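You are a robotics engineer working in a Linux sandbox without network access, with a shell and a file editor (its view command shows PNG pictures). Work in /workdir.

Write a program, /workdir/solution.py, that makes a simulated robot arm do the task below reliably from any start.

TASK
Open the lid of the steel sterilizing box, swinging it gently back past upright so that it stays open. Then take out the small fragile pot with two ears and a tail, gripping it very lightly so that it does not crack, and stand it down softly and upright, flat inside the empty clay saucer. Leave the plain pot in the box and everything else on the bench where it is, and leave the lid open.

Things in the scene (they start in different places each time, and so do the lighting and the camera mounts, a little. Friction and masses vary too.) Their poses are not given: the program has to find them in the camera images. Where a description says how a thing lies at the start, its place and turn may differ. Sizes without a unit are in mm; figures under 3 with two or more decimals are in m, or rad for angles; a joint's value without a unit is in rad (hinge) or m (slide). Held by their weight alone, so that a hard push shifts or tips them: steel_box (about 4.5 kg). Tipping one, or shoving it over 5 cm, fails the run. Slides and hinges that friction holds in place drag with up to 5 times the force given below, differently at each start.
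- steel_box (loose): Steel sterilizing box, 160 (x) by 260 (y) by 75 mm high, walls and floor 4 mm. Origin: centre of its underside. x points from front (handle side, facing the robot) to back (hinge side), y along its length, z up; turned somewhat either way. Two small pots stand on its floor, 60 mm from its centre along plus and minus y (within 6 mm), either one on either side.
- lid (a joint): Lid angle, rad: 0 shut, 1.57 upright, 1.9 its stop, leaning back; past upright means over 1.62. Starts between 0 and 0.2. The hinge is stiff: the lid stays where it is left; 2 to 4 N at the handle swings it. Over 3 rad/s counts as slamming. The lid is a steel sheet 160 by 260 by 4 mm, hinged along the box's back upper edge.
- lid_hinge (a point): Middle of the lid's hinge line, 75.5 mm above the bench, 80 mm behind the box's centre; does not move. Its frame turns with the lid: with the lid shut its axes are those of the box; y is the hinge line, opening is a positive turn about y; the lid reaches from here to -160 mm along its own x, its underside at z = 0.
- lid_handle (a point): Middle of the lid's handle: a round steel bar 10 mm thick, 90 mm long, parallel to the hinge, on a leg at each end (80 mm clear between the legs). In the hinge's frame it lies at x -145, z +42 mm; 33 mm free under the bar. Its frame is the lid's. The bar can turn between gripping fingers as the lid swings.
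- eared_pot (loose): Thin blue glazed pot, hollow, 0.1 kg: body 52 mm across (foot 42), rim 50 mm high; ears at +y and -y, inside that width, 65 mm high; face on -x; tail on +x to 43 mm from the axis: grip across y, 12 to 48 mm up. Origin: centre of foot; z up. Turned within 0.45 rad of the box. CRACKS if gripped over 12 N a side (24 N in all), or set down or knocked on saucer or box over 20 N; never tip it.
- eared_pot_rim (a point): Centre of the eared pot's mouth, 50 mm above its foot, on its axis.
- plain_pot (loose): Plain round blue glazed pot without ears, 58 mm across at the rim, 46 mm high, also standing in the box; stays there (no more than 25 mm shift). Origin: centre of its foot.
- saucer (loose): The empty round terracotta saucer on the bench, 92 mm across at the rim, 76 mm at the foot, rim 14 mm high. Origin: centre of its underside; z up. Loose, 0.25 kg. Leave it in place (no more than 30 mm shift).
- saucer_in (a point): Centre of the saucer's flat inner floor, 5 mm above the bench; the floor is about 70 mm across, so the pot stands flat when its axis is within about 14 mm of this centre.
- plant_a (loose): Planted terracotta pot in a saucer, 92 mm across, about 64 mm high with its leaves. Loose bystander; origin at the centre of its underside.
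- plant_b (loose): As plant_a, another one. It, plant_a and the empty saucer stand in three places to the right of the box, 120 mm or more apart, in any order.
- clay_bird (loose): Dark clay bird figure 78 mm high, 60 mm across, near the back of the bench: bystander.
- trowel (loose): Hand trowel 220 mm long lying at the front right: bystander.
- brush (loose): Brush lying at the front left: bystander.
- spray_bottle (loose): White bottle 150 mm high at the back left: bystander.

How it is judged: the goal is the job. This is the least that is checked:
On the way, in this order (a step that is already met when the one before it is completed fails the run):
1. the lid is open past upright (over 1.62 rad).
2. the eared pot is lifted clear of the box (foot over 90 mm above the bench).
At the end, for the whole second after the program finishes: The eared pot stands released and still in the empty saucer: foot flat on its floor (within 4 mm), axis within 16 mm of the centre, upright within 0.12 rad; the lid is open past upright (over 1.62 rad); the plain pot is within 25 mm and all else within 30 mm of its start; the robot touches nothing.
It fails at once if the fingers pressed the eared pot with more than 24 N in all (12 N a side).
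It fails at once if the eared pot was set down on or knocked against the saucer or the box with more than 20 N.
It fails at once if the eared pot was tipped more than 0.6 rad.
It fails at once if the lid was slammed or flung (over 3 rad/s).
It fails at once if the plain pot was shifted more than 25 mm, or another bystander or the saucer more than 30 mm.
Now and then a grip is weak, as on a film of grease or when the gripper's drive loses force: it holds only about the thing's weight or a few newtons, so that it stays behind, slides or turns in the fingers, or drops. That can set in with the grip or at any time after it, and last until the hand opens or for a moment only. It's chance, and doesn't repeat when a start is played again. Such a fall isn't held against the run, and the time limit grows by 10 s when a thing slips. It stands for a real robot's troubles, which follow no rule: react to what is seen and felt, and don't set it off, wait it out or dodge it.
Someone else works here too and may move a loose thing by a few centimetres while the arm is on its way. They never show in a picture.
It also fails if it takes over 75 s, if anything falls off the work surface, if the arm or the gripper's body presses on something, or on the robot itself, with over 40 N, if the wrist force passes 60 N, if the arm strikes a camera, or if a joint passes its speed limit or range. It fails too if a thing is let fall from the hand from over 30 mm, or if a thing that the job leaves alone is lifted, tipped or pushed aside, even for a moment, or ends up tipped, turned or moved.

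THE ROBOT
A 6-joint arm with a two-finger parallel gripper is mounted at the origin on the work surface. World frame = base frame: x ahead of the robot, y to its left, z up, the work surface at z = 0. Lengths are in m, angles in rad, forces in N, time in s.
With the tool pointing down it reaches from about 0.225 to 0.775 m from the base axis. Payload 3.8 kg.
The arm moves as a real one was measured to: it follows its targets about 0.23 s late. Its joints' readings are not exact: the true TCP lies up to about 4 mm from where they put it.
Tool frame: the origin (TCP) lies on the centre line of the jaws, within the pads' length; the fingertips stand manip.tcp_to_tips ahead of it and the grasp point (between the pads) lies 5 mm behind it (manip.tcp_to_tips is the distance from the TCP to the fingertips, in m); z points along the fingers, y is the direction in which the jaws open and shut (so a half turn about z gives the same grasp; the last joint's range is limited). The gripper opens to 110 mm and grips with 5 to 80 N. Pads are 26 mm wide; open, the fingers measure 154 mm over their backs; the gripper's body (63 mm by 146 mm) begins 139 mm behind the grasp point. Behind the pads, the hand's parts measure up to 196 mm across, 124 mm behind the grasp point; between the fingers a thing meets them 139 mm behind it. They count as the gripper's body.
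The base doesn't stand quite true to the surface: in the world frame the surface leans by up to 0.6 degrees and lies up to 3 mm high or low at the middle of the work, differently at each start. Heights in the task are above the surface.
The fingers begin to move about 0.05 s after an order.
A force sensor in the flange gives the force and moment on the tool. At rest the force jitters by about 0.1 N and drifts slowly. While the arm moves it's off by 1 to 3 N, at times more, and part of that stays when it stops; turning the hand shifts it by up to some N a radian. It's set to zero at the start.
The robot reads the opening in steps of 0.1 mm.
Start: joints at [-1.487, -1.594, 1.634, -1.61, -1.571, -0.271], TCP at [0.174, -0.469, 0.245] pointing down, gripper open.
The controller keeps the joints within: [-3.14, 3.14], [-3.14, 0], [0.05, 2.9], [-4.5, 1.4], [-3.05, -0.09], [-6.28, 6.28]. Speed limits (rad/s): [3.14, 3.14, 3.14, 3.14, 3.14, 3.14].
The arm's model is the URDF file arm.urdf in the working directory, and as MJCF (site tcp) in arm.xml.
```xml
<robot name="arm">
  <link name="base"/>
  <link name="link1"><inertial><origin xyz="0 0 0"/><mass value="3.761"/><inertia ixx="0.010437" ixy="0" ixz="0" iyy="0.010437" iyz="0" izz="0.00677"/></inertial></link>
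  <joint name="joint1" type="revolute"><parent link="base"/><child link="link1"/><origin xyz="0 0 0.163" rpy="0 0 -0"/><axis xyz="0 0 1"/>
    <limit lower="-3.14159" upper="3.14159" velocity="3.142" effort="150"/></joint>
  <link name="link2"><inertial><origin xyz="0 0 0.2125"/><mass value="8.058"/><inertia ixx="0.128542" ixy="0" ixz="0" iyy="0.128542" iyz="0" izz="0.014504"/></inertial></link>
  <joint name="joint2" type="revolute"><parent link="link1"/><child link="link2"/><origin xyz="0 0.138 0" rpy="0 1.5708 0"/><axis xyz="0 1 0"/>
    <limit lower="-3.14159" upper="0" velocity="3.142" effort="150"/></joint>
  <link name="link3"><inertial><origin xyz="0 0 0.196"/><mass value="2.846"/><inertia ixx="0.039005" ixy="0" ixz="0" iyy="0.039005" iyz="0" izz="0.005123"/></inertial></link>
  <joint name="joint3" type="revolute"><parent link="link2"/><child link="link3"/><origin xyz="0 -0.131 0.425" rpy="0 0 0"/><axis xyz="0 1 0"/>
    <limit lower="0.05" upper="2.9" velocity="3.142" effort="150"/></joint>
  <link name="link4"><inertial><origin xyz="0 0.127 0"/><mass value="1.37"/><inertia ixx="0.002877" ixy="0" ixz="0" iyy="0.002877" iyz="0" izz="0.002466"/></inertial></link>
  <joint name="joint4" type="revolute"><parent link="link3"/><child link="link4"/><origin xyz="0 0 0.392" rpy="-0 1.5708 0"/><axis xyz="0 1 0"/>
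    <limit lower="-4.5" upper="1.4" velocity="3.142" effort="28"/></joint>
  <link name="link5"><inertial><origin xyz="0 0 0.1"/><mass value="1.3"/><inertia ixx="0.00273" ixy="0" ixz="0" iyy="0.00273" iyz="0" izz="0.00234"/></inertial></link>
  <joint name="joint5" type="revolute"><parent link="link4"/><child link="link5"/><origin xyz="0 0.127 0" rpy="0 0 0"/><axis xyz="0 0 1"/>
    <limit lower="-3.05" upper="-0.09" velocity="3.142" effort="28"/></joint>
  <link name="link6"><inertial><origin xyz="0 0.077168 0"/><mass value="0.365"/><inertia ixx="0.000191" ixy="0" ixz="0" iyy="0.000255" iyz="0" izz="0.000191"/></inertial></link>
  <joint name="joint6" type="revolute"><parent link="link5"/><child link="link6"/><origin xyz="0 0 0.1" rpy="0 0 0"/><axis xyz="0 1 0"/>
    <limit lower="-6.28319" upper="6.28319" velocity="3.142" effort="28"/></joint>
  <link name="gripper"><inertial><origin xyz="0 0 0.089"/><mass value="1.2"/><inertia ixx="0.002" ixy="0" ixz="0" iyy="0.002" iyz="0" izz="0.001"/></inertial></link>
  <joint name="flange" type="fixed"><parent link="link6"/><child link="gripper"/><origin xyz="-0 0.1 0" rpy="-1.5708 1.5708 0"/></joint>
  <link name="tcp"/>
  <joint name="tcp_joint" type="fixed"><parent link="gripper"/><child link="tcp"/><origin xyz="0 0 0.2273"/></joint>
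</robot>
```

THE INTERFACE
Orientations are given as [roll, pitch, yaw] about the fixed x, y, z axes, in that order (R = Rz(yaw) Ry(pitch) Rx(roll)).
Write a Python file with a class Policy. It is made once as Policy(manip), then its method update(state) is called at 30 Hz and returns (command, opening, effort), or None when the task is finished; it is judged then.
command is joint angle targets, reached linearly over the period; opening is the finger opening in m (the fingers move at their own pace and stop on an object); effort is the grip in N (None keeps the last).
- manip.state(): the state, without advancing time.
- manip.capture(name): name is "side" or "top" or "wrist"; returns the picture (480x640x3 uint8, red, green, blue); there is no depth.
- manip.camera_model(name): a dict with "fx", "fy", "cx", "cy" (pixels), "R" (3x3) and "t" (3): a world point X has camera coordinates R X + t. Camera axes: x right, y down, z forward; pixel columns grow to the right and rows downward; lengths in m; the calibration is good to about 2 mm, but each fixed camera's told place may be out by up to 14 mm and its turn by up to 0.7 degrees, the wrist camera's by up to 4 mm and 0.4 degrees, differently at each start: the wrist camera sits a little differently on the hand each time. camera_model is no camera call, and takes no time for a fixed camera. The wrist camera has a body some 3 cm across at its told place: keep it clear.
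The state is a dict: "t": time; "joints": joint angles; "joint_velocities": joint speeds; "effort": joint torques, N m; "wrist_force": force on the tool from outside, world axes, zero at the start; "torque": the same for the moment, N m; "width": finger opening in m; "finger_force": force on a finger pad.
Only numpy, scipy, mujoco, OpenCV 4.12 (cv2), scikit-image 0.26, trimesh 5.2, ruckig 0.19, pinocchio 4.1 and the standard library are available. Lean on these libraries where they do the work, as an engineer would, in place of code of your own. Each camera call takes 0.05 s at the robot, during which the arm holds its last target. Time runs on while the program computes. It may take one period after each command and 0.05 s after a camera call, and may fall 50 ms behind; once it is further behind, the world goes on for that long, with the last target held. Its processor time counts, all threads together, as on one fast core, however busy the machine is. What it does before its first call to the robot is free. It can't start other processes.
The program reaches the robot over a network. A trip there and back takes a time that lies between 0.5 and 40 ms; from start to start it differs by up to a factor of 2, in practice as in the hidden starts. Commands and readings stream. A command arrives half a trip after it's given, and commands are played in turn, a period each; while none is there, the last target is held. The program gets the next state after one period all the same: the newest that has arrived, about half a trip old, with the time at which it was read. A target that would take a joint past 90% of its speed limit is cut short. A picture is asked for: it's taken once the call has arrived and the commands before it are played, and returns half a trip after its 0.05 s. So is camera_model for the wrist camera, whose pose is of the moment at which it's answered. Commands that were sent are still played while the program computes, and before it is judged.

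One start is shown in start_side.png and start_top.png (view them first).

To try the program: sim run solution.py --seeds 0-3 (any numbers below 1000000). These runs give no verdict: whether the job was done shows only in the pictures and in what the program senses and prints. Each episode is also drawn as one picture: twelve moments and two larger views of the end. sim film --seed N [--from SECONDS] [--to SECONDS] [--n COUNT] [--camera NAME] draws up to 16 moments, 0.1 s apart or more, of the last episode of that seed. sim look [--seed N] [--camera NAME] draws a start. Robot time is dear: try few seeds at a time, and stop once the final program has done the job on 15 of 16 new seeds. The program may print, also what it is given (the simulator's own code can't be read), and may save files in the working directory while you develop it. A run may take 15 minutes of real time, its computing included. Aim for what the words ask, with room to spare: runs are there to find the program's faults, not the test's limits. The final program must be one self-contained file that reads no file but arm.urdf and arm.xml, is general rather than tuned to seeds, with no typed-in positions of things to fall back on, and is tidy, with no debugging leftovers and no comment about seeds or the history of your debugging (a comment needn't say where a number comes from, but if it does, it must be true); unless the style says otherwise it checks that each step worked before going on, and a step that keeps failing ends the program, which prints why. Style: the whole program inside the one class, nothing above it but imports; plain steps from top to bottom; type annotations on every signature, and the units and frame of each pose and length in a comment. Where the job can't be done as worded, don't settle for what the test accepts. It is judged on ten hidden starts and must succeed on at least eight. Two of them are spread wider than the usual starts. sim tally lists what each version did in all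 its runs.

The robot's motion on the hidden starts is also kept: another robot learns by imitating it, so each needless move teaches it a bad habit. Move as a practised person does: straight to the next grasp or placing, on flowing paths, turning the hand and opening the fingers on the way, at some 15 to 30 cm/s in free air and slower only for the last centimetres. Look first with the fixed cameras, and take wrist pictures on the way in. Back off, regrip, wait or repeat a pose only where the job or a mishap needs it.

View /workdir/start_side.png

View /workdir/start_top.png

```bash
cd /workdir; ls -la; cat arm.xml; sim --help; nproc; which python python3
```

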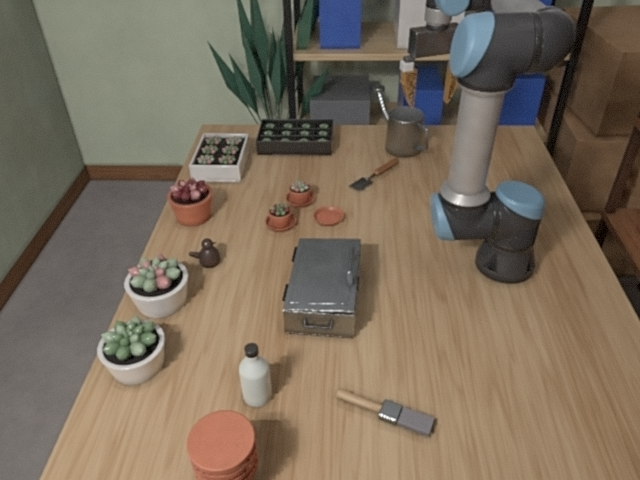

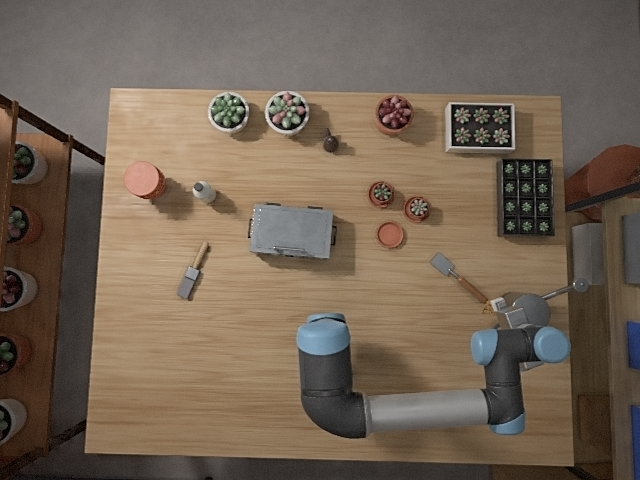

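```text
total 844
drwxr-xr-x  3 agent agent   4096 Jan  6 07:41 .
drwxr-xr-x 23 root  root    4096 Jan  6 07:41 ..
-rw-r--r--  1 agent agent   2853 Jan  1  1970 arm.urdf
-rw-r--r--  1 agent agent   1907 Jan  1  1970 arm.xml
drwxr-xr-x  2 agent agent   4096 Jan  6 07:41 pics
-rw-r--r--  1 agent agent 412126 Jan  1  1970 start_side.png
-rw-r--r--  1 agent agent 428582 Jan  1  1970 start_top.png
<mujoco model="arm">
  <compiler angle="radian" eulerseq="XYZ"/>
  <worldbody>
    <body name="link1" pos="0 0 0.163" euler="0 0 -0">
      <joint name="joint1" axis="0 0 1" range="-3.14159 3.14159" armature="2.93"/>
      <inertial pos="0 0 0" mass="3.761" fullinertia="0.010437 0.010437 0.00677 0 0 0"/>
      <body name="link2" pos="0 0.138 0" euler="0 1.5708 0">
        <joint name="joint2" axis="0 1 0" range="-3.14159 0" armature="2.94"/>
        <inertial pos="0 0 0.2125" mass="8.058" fullinertia="0.128542 0.128542 0.014504 0 0 0"/>
        <body name="link3" pos="0 -0.131 0.425" euler="0 0 0">
          <joint name="joint3" axis="0 1 0" range="0.05 2.9" armature="2.6"/>
          <inertial pos="0 0 0.196" mass="2.846" fullinertia="0.039005 0.039005 0.005123 0 0 0"/>
          <body name="link4" pos="0 0 0.392" euler="-0 1.5708 0">
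            <joint name="joint4" axis="0 1 0" range="-4.5 1.4" armature="0.307"/>
            <inertial pos="0 0.127 0" mass="1.37" fullinertia="0.002877 0.002877 0.002466 0 0 0"/>
            <body name="link5" pos="0 0.127 0" euler="0 0 0">
              <joint name="joint5" axis="0 0 1" range="-3.05 -0.09" armature="0.302"/>
              <inertial pos="0 0 0.1" mass="1.3" fullinertia="0.00273 0.00273 0.00234 0 0 0"/>
              <body name="link6" pos="0 0 0.1" euler="0 0 0">
                <joint name="joint6" axis="0 1 0" range="-6.28319 6.28319" armature="0.292"/>
                <inertial pos="0 0.077168 0" mass="0.365" fullinertia="0.000191 0.000255 0.000191 0 0 0"/>
                <body name="gripper" pos="-0 0.1 0" euler="-1.5708 1.5708 0">
                  <inertial pos="0 0 0.089" mass="1.2" diaginertia="0.002 0.002 0.001"/>
                  <site name="tcp" pos="0 0 0.2273"/>
                </body>
              </body>
            </body>
          </body>
        </body>
      </body>
    </body>
  </worldbody>
</mujoco>usage: sim [-h] {run,look,film,tally} ...

positional arguments:
  {run,look,film,tally}

options:
  -h, --help            show this help message and exit
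4
/bin/python
/bin/python3
```

```bash
cd /workdir; for c in run look film tally; do sim $c --help; done; ls pics; python -c "import matplotlib; print('mpl')"
mkdir -p dev; cat > probe.py <<'E'
import numpy as np, cv2, pickle
class Policy:
    def __init__(s, m):
        s.m=m; print([a for a in dir(m) if not a.startswith('_')], m.tcp_to_tips)
        print(m.state())
        d={}
        for n in ['top','side','wrist']:
            d[n]=(m.capture(n), m.camera_model(n)); print(n,d[n][1], -np.array(d[n][1]['R']).T@np.array(d[n][1]['t']))
        d['state']=m.state(); print(d['state'])
        import os,time
        pickle.dump(d,open('dev/start_%d.pkl'%(time.time()*1000%1e9),'wb'))
    def update(s, st): return None
E
sim run probe.py --seeds 0-1; ls dev pics
```

```text
usage: sim run [-h] [--seeds SEEDS] [--film] program

positional arguments:
  program

options:
  -h, --help     show this help message and exit
  --seeds SEEDS
  --film
usage: sim look [-h] [--seed SEED] [--camera CAMERA]

options:
  -h, --help       show this help message and exit
  --seed SEED
  --camera CAMERA
usage: sim film [-h] [--seed SEED] [--from START] [--to STOP] [--n N]
                [--camera CAMERA]

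options:
  -h, --help       show this help message and exit
  --seed SEED
  --from START
  --to STOP
  --n N
  --camera CAMERA
usage: sim tally [-h] [program]

positional arguments:
  program

options:
  -h, --help  show this help message and exit
seed 0: ran (1.51 s)
  peaks (forces smoothed over 0.04 s; joint_speed as a share of its limit): {'wrist_N': 0.02, 'joint_speed': 0.0}
  printed:
    ['PlanningError', 'camera_model', 'capture', 'state', 'tcp_to_tips'] 0.014
    {'t': 0.0, 'joints': array([-1.487304, -1.594296,  1.6338  , -1.610304, -1.5708  , -0.271308]), 'joint_velocities': array([ 1.16819907e-03, -9.44386487e-04, -2.10545867e-03, -1.46153520e-03,
           -1.87745674e-03, -1.82581101e-06]), 'effort': array([-6.98382610e-02, -2.31287355e+01, -2.45634605e+01, -2.84536287e+00,
           -4.68156673e-03,  1.19498457e-02]), 'wrist_force': array([0., 0., 0.]), 'torque': array([-2.94395146e-05, -4.14223376e-04,  2.50568028e-04]), 'finger_force': 0.0, 'width': 0.11054800000000001}
    top {'fx': 511.982455689142, 'fy': 511.982455689142, 'cx': 311.2267445030466, 'cy': 225.64608698777312, 'R': array([[-0.01301474, -0.99990056, -0.00543075],
           [-0.99029207,  0.01364099, -0.13833125],
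           [ 0.13839157,  0.00357768, -0.99037113]]), 't': array([0.05996313, 0.51313818, 1.6645326 ])} [0.27857979 0.04700229 1.71981372]
    side {'fx': 565.0629938744437, 'fy': 565.0629938744437, 'cx': 315.7379780731834, 'cy': 239.7272396207383, 'R': array([[-0.99693259, -0.0752198 ,  0.02161923],
           [-0.06366421,  0.6187282 , -0.78302125],
           [ 0.04552228, -0.78199578, -0.62161912]]), 't': array([0.50017323, 0.07541764, 1.45075672])} [0.43739865 1.12544555 0.95005836]
    wrist {'fx': 404.44408843335475, 'fy': 404.44408843335475, 'cx': 315.34934189299815, 'cy': 236.07376808401747, 'R': array([[-9.37456056e-01, -3.48103570e-01,  2.20554154e-04],
           [-3.37843891e-01,  9.09978679e-01,  2.40416950e-01],
           [-8.38906981e-02,  2.25305813e-01, -9.70669687e-01]]), 't': array([0.0092052 , 0.45356181, 0.57841918])} [ 0.21038654 -0.53984841  0.45240799]
    {'t': 0.2, 'joints': array([-1.487304, -1.594296,  1.6338  , -1.610304, -1.5708  , -0.271296]), 'joint_velocities': array([ 0.00168364, -0.00035881, -0.00202976,  0.00121158, -0.00304693,
           -0.00204534]), 'effort': array([-9.17550295e-02, -2.32042628e+01, -2.45703328e+01, -2.81052019e+00,
           -1.03651926e-02, -3.95462987e-02]), 'wrist_force': array([-0.36837476, -0.10231378, -0.41614657]), 'torque': array([-0.00166788,  0.00891498,  0.00190642]), 'finger_force': 0.0, 'width': 0.11054800000000001}
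seed 1: ran (1.5 s)
  peaks (forces smoothed over 0.04 s; joint_speed as a share of its limit): {'wrist_N': 0.03, 'joint_speed': 0.0}
  printed:
    ['PlanningError', 'camera_model', 'capture', 'state', 'tcp_to_tips'] 0.014
    {'t': 0.0, 'joints': array([-1.487304, -1.594296,  1.6338  , -1.610304, -1.5708  , -0.271296]), 'joint_velocities': array([-0.00045633,  0.00056447, -0.00207761, -0.00049502,  0.00310496,
            0.00231911]), 'effort': array([  0.22847029, -23.39974557, -24.52870752,  -2.82662756,
             0.05088171,   0.02790924]), 'wrist_force': array([0., 0., 0.]), 'torque': array([0.00480108, 0.00320054, 0.0018091 ]), 'finger_force': 0.0, 'width': 0.11054800000000001}
    top {'fx': 511.982455689142, 'fy': 511.982455689142, 'cx': 311.2267445030466, 'cy': 225.64608698777312, 'R': array([[-0.02012409, -0.99976258, -0.00835529],
           [-0.99049458,  0.02107353, -0.13592791],
           [ 0.13607171,  0.00554044, -0.9906835 ]]), 't': array([0.09059265, 0.4960936 , 1.68183726])} [0.26435063 0.07079858 1.73435832]
    side {'fx': 565.0629938744437, 'fy': 565.0629938744437, 'cx': 315.7379780731834, 'cy': 239.7272396207383, 'R': array([[-0.99907704, -0.04253   , -0.00602198],
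           [-0.02154478,  0.61744823, -0.78631642],
           [ 0.0371603 , -0.78546094, -0.61779465]]), 't': array([0.49865633, 0.0555457 , 1.47450629])} [0.44459972 1.14507836 0.95762149]
    wrist {'fx': 404.44408843335475, 'fy': 404.44408843335475, 'cx': 315.34934189299815, 'cy': 236.07376808401747, 'R': array([[-9.37456115e-01, -3.48103409e-01,  2.20643733e-04],
           [-3.37843708e-01,  9.09978727e-01,  2.40417023e-01],
           [-8.38907664e-02,  2.25305865e-01, -9.70669669e-01]]), 't': array([0.00920519, 0.45356025, 0.57842508])} [ 0.21038646 -0.53984838  0.45241405]
    {'t': 0.1917, 'joints': array([-1.487304, -1.594296,  1.6338  , -1.610304, -1.5708  , -0.271296]), 'joint_velocities': array([-0.00271771, -0.00016255, -0.00066899, -0.00077748,  0.00309291,
           -0.00201329]), 'effort': array([ 2.26316387e-01, -2.34103082e+01, -2.45760049e+01, -2.79135604e+00,
            1.50930261e-02,  6.68694079e-03]), 'wrist_force': array([ 0.06703425, -0.04012858, -0.15451055]), 'torque': array([-0.00478574, -0.00321491,  0.00264052]), 'finger_force': 0.0, 'width': 0.11054800000000001}
2 run
dev:
start_221357637.pkl
start_221357652.pkl

pics:
Traceback (most recent call last):
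  File "<string>", line 1, in <module>
    import matplotlib; print('mpl')
    ^^^^^^^^^^^^^^^^^
ModuleNotFoundError: No module named 'matplotlib'
```

```bash
cd /workdir; for s in 0 1 2 3 4 5 6 7; do for c in top side; do sim look --seed $s --camera $c; done; done; sim look --seed 0 --camera wrist; ls pics; sim tally
```

```text
picture: /workdir/pics/look_1.png
picture: /workdir/pics/look_2.png
picture: /workdir/pics/look_3.png
picture: /workdir/pics/look_4.png
picture: /workdir/pics/look_5.png
picture: /workdir/pics/look_6.png
picture: /workdir/pics/look_7.png
picture: /workdir/pics/look_8.png
picture: /workdir/pics/look_9.png
picture: /workdir/pics/look_10.png
picture: /workdir/pics/look_11.png
picture: /workdir/pics/look_12.png
picture: /workdir/pics/look_13.png
picture: /workdir/pics/look_14.png
picture: /workdir/pics/look_15.png
picture: /workdir/pics/look_16.png
picture: /workdir/pics/look_17.png
look_1.png
look_10.png
look_11.png
look_12.png
look_13.png
look_14.png
look_15.png
look_16.png
look_17.png
look_2.png
look_3.png
look_4.png
look_5.png
look_6.png
look_7.png
look_8.png
look_9.png
version 1, probe.py: 2 runs, on seeds 0-1; peak wrist force 0 N, highest fall 0 mm, largest shift of a thing to be left alone 0 mm
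The program as it stands hasn't run.
```

```bash
cd /workdir; python -c "
import cv2,numpy as np
I=[cv2.imread(f'pics/look_{i}.png') for i in range(1,18)]
print(I[0].shape)
t=[cv2.resize(i[130:320,200:480],None,fx=1.7,fy=1.7,interpolation=cv2.INTER_CUBIC) for i in I[0:16:2]]
s=[cv2.resize(i[160:380,200:440],None,fx=2,fy=2,interpolation=cv2.INTER_CUBIC) for i in I[1:16:2]]
cv2.imwrite('dev/t.png',np.vstack([np.hstack(t[:4]),np.hstack(t[4:])]))
cv2.imwrite('dev/s.png',np.vstack([np.hstack(s[:4]),np.hstack(s[4:])]))
"
```

View /workdir/dev/t.png

View /workdir/dev/s.png

View /workdir/pics/look_17.png

```text
(480, 640, 3)
```

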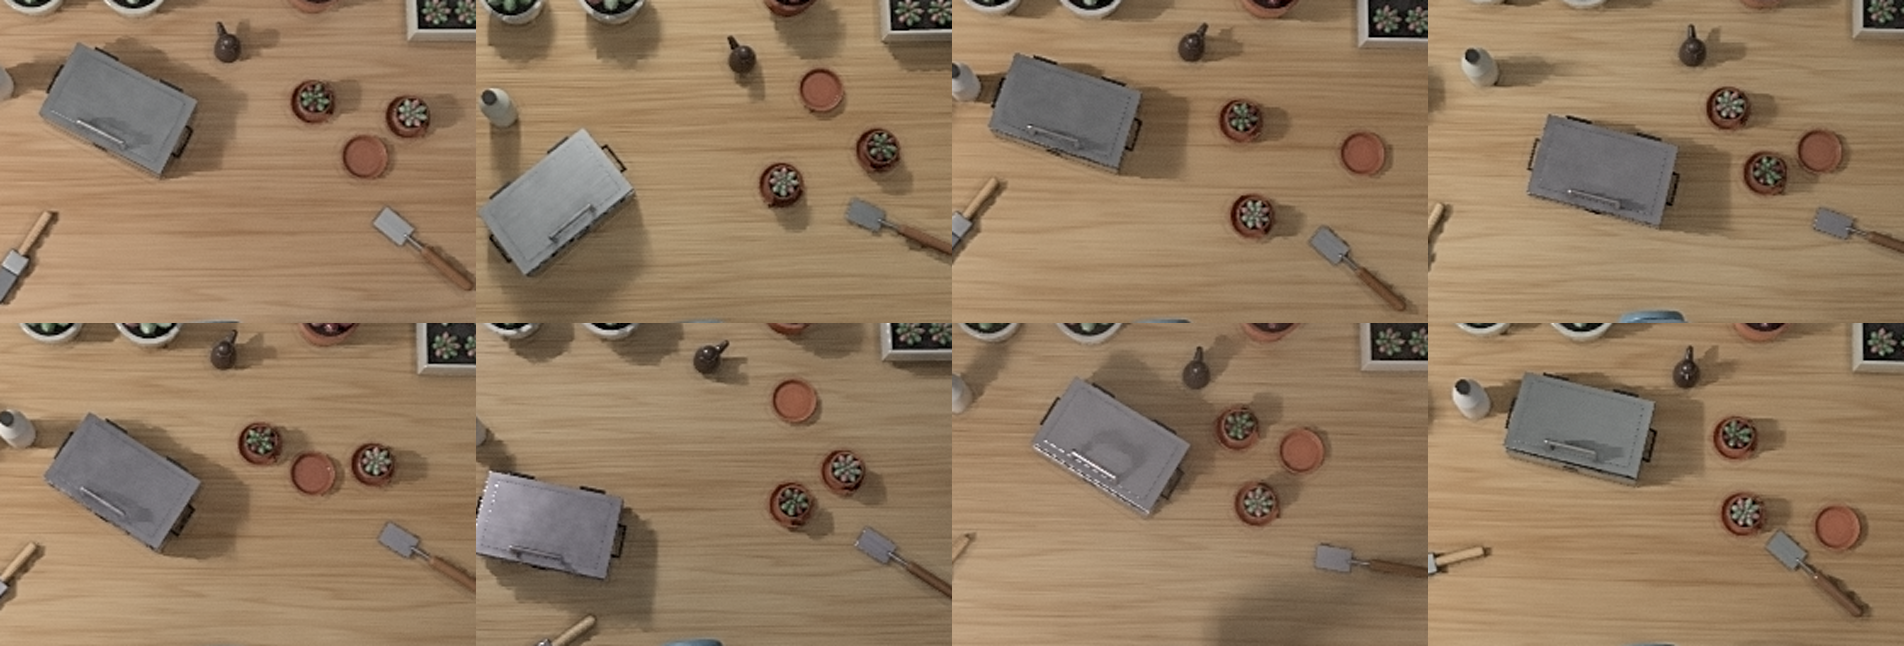

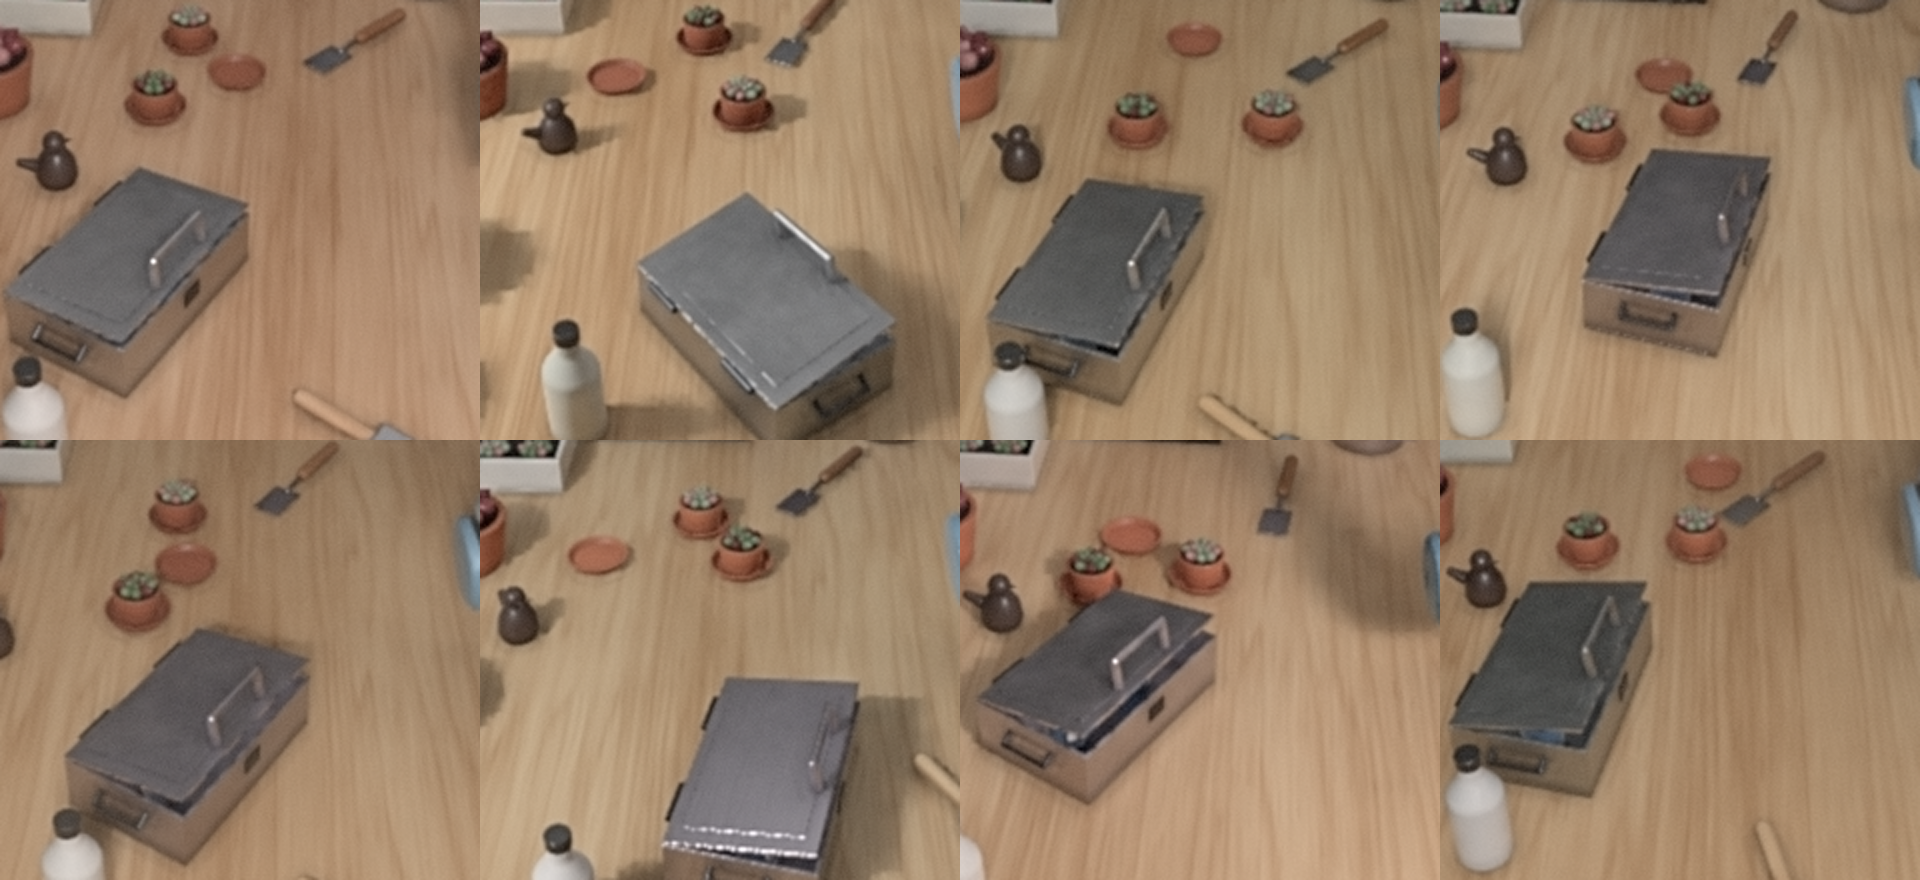

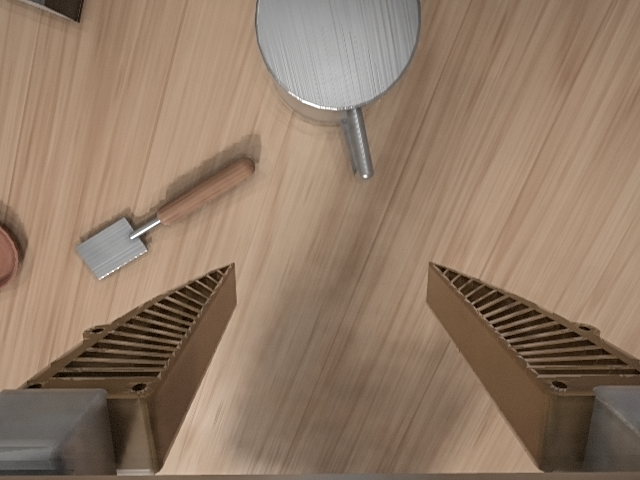

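```bash
cd /workdir; mkdir -p dev/look; time (for s in $(seq 0 39); do for c in top side wrist; do p=$(sim look --seed $s --camera $c | awk '{print $2}'); mv $p dev/look/${c}_$s.png; done; done); rm pics/look*
python -c "
import cv2,numpy as np,pickle,glob,mujoco
I=[cv2.resize(cv2.imread(f'dev/look/top_{i}.png')[80:360,130:540],None,fx=.78,fy=.78,interpolation=cv2.INTER_AREA) for i in range(4,40)]
cv2.imwrite('dev/t.png',np.vstack([np.hstack(I[k:k+6]) for k in range(0,36,6)]))
d=pickle.load(open(sorted(glob.glob('dev/start*'))[0],'rb'))
m=mujoco.MjModel.from_xml_path('arm.xml');D=mujoco.MjData(m);D.qpos[:]=d['state']['joints'];mujoco.mj_kinematics(m,D)
R=D.site_xmat[0].reshape(3,3);p=D.site_xpos[0];c=d['wrist'][1]
np.set_printoptions(precision=4,suppress=True)
print(R,p);print(R.T@c['R'].T, R.T@(-c['R'].T@c['t']-p))
a=cv2.imread('dev/look/top_0.png')[:,:,::-1]
for f in glob.glob('dev/start*'):
  print(np.abs(pickle.load(open(f,'rb'))['top'][0].astype(int)-a).mean())
"
```

View /workdir/dev/t.png

```text
[[-0.3474  0.9377 -0.    ]
 [ 0.9377  0.3474  0.    ]
 [ 0.      0.     -1.    ]] [ 0.1737 -0.4689  0.2451]
[[-0.0008  0.9707  0.2404]
 [-1.     -0.0007 -0.0004]
 [-0.0002 -0.2404  0.9707]] [-0.0793  0.0097 -0.2073]
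27.317433810763887
2.4099772135416666

real	2m0.639s
user	0m3.626s
sys	0m1.118s
```

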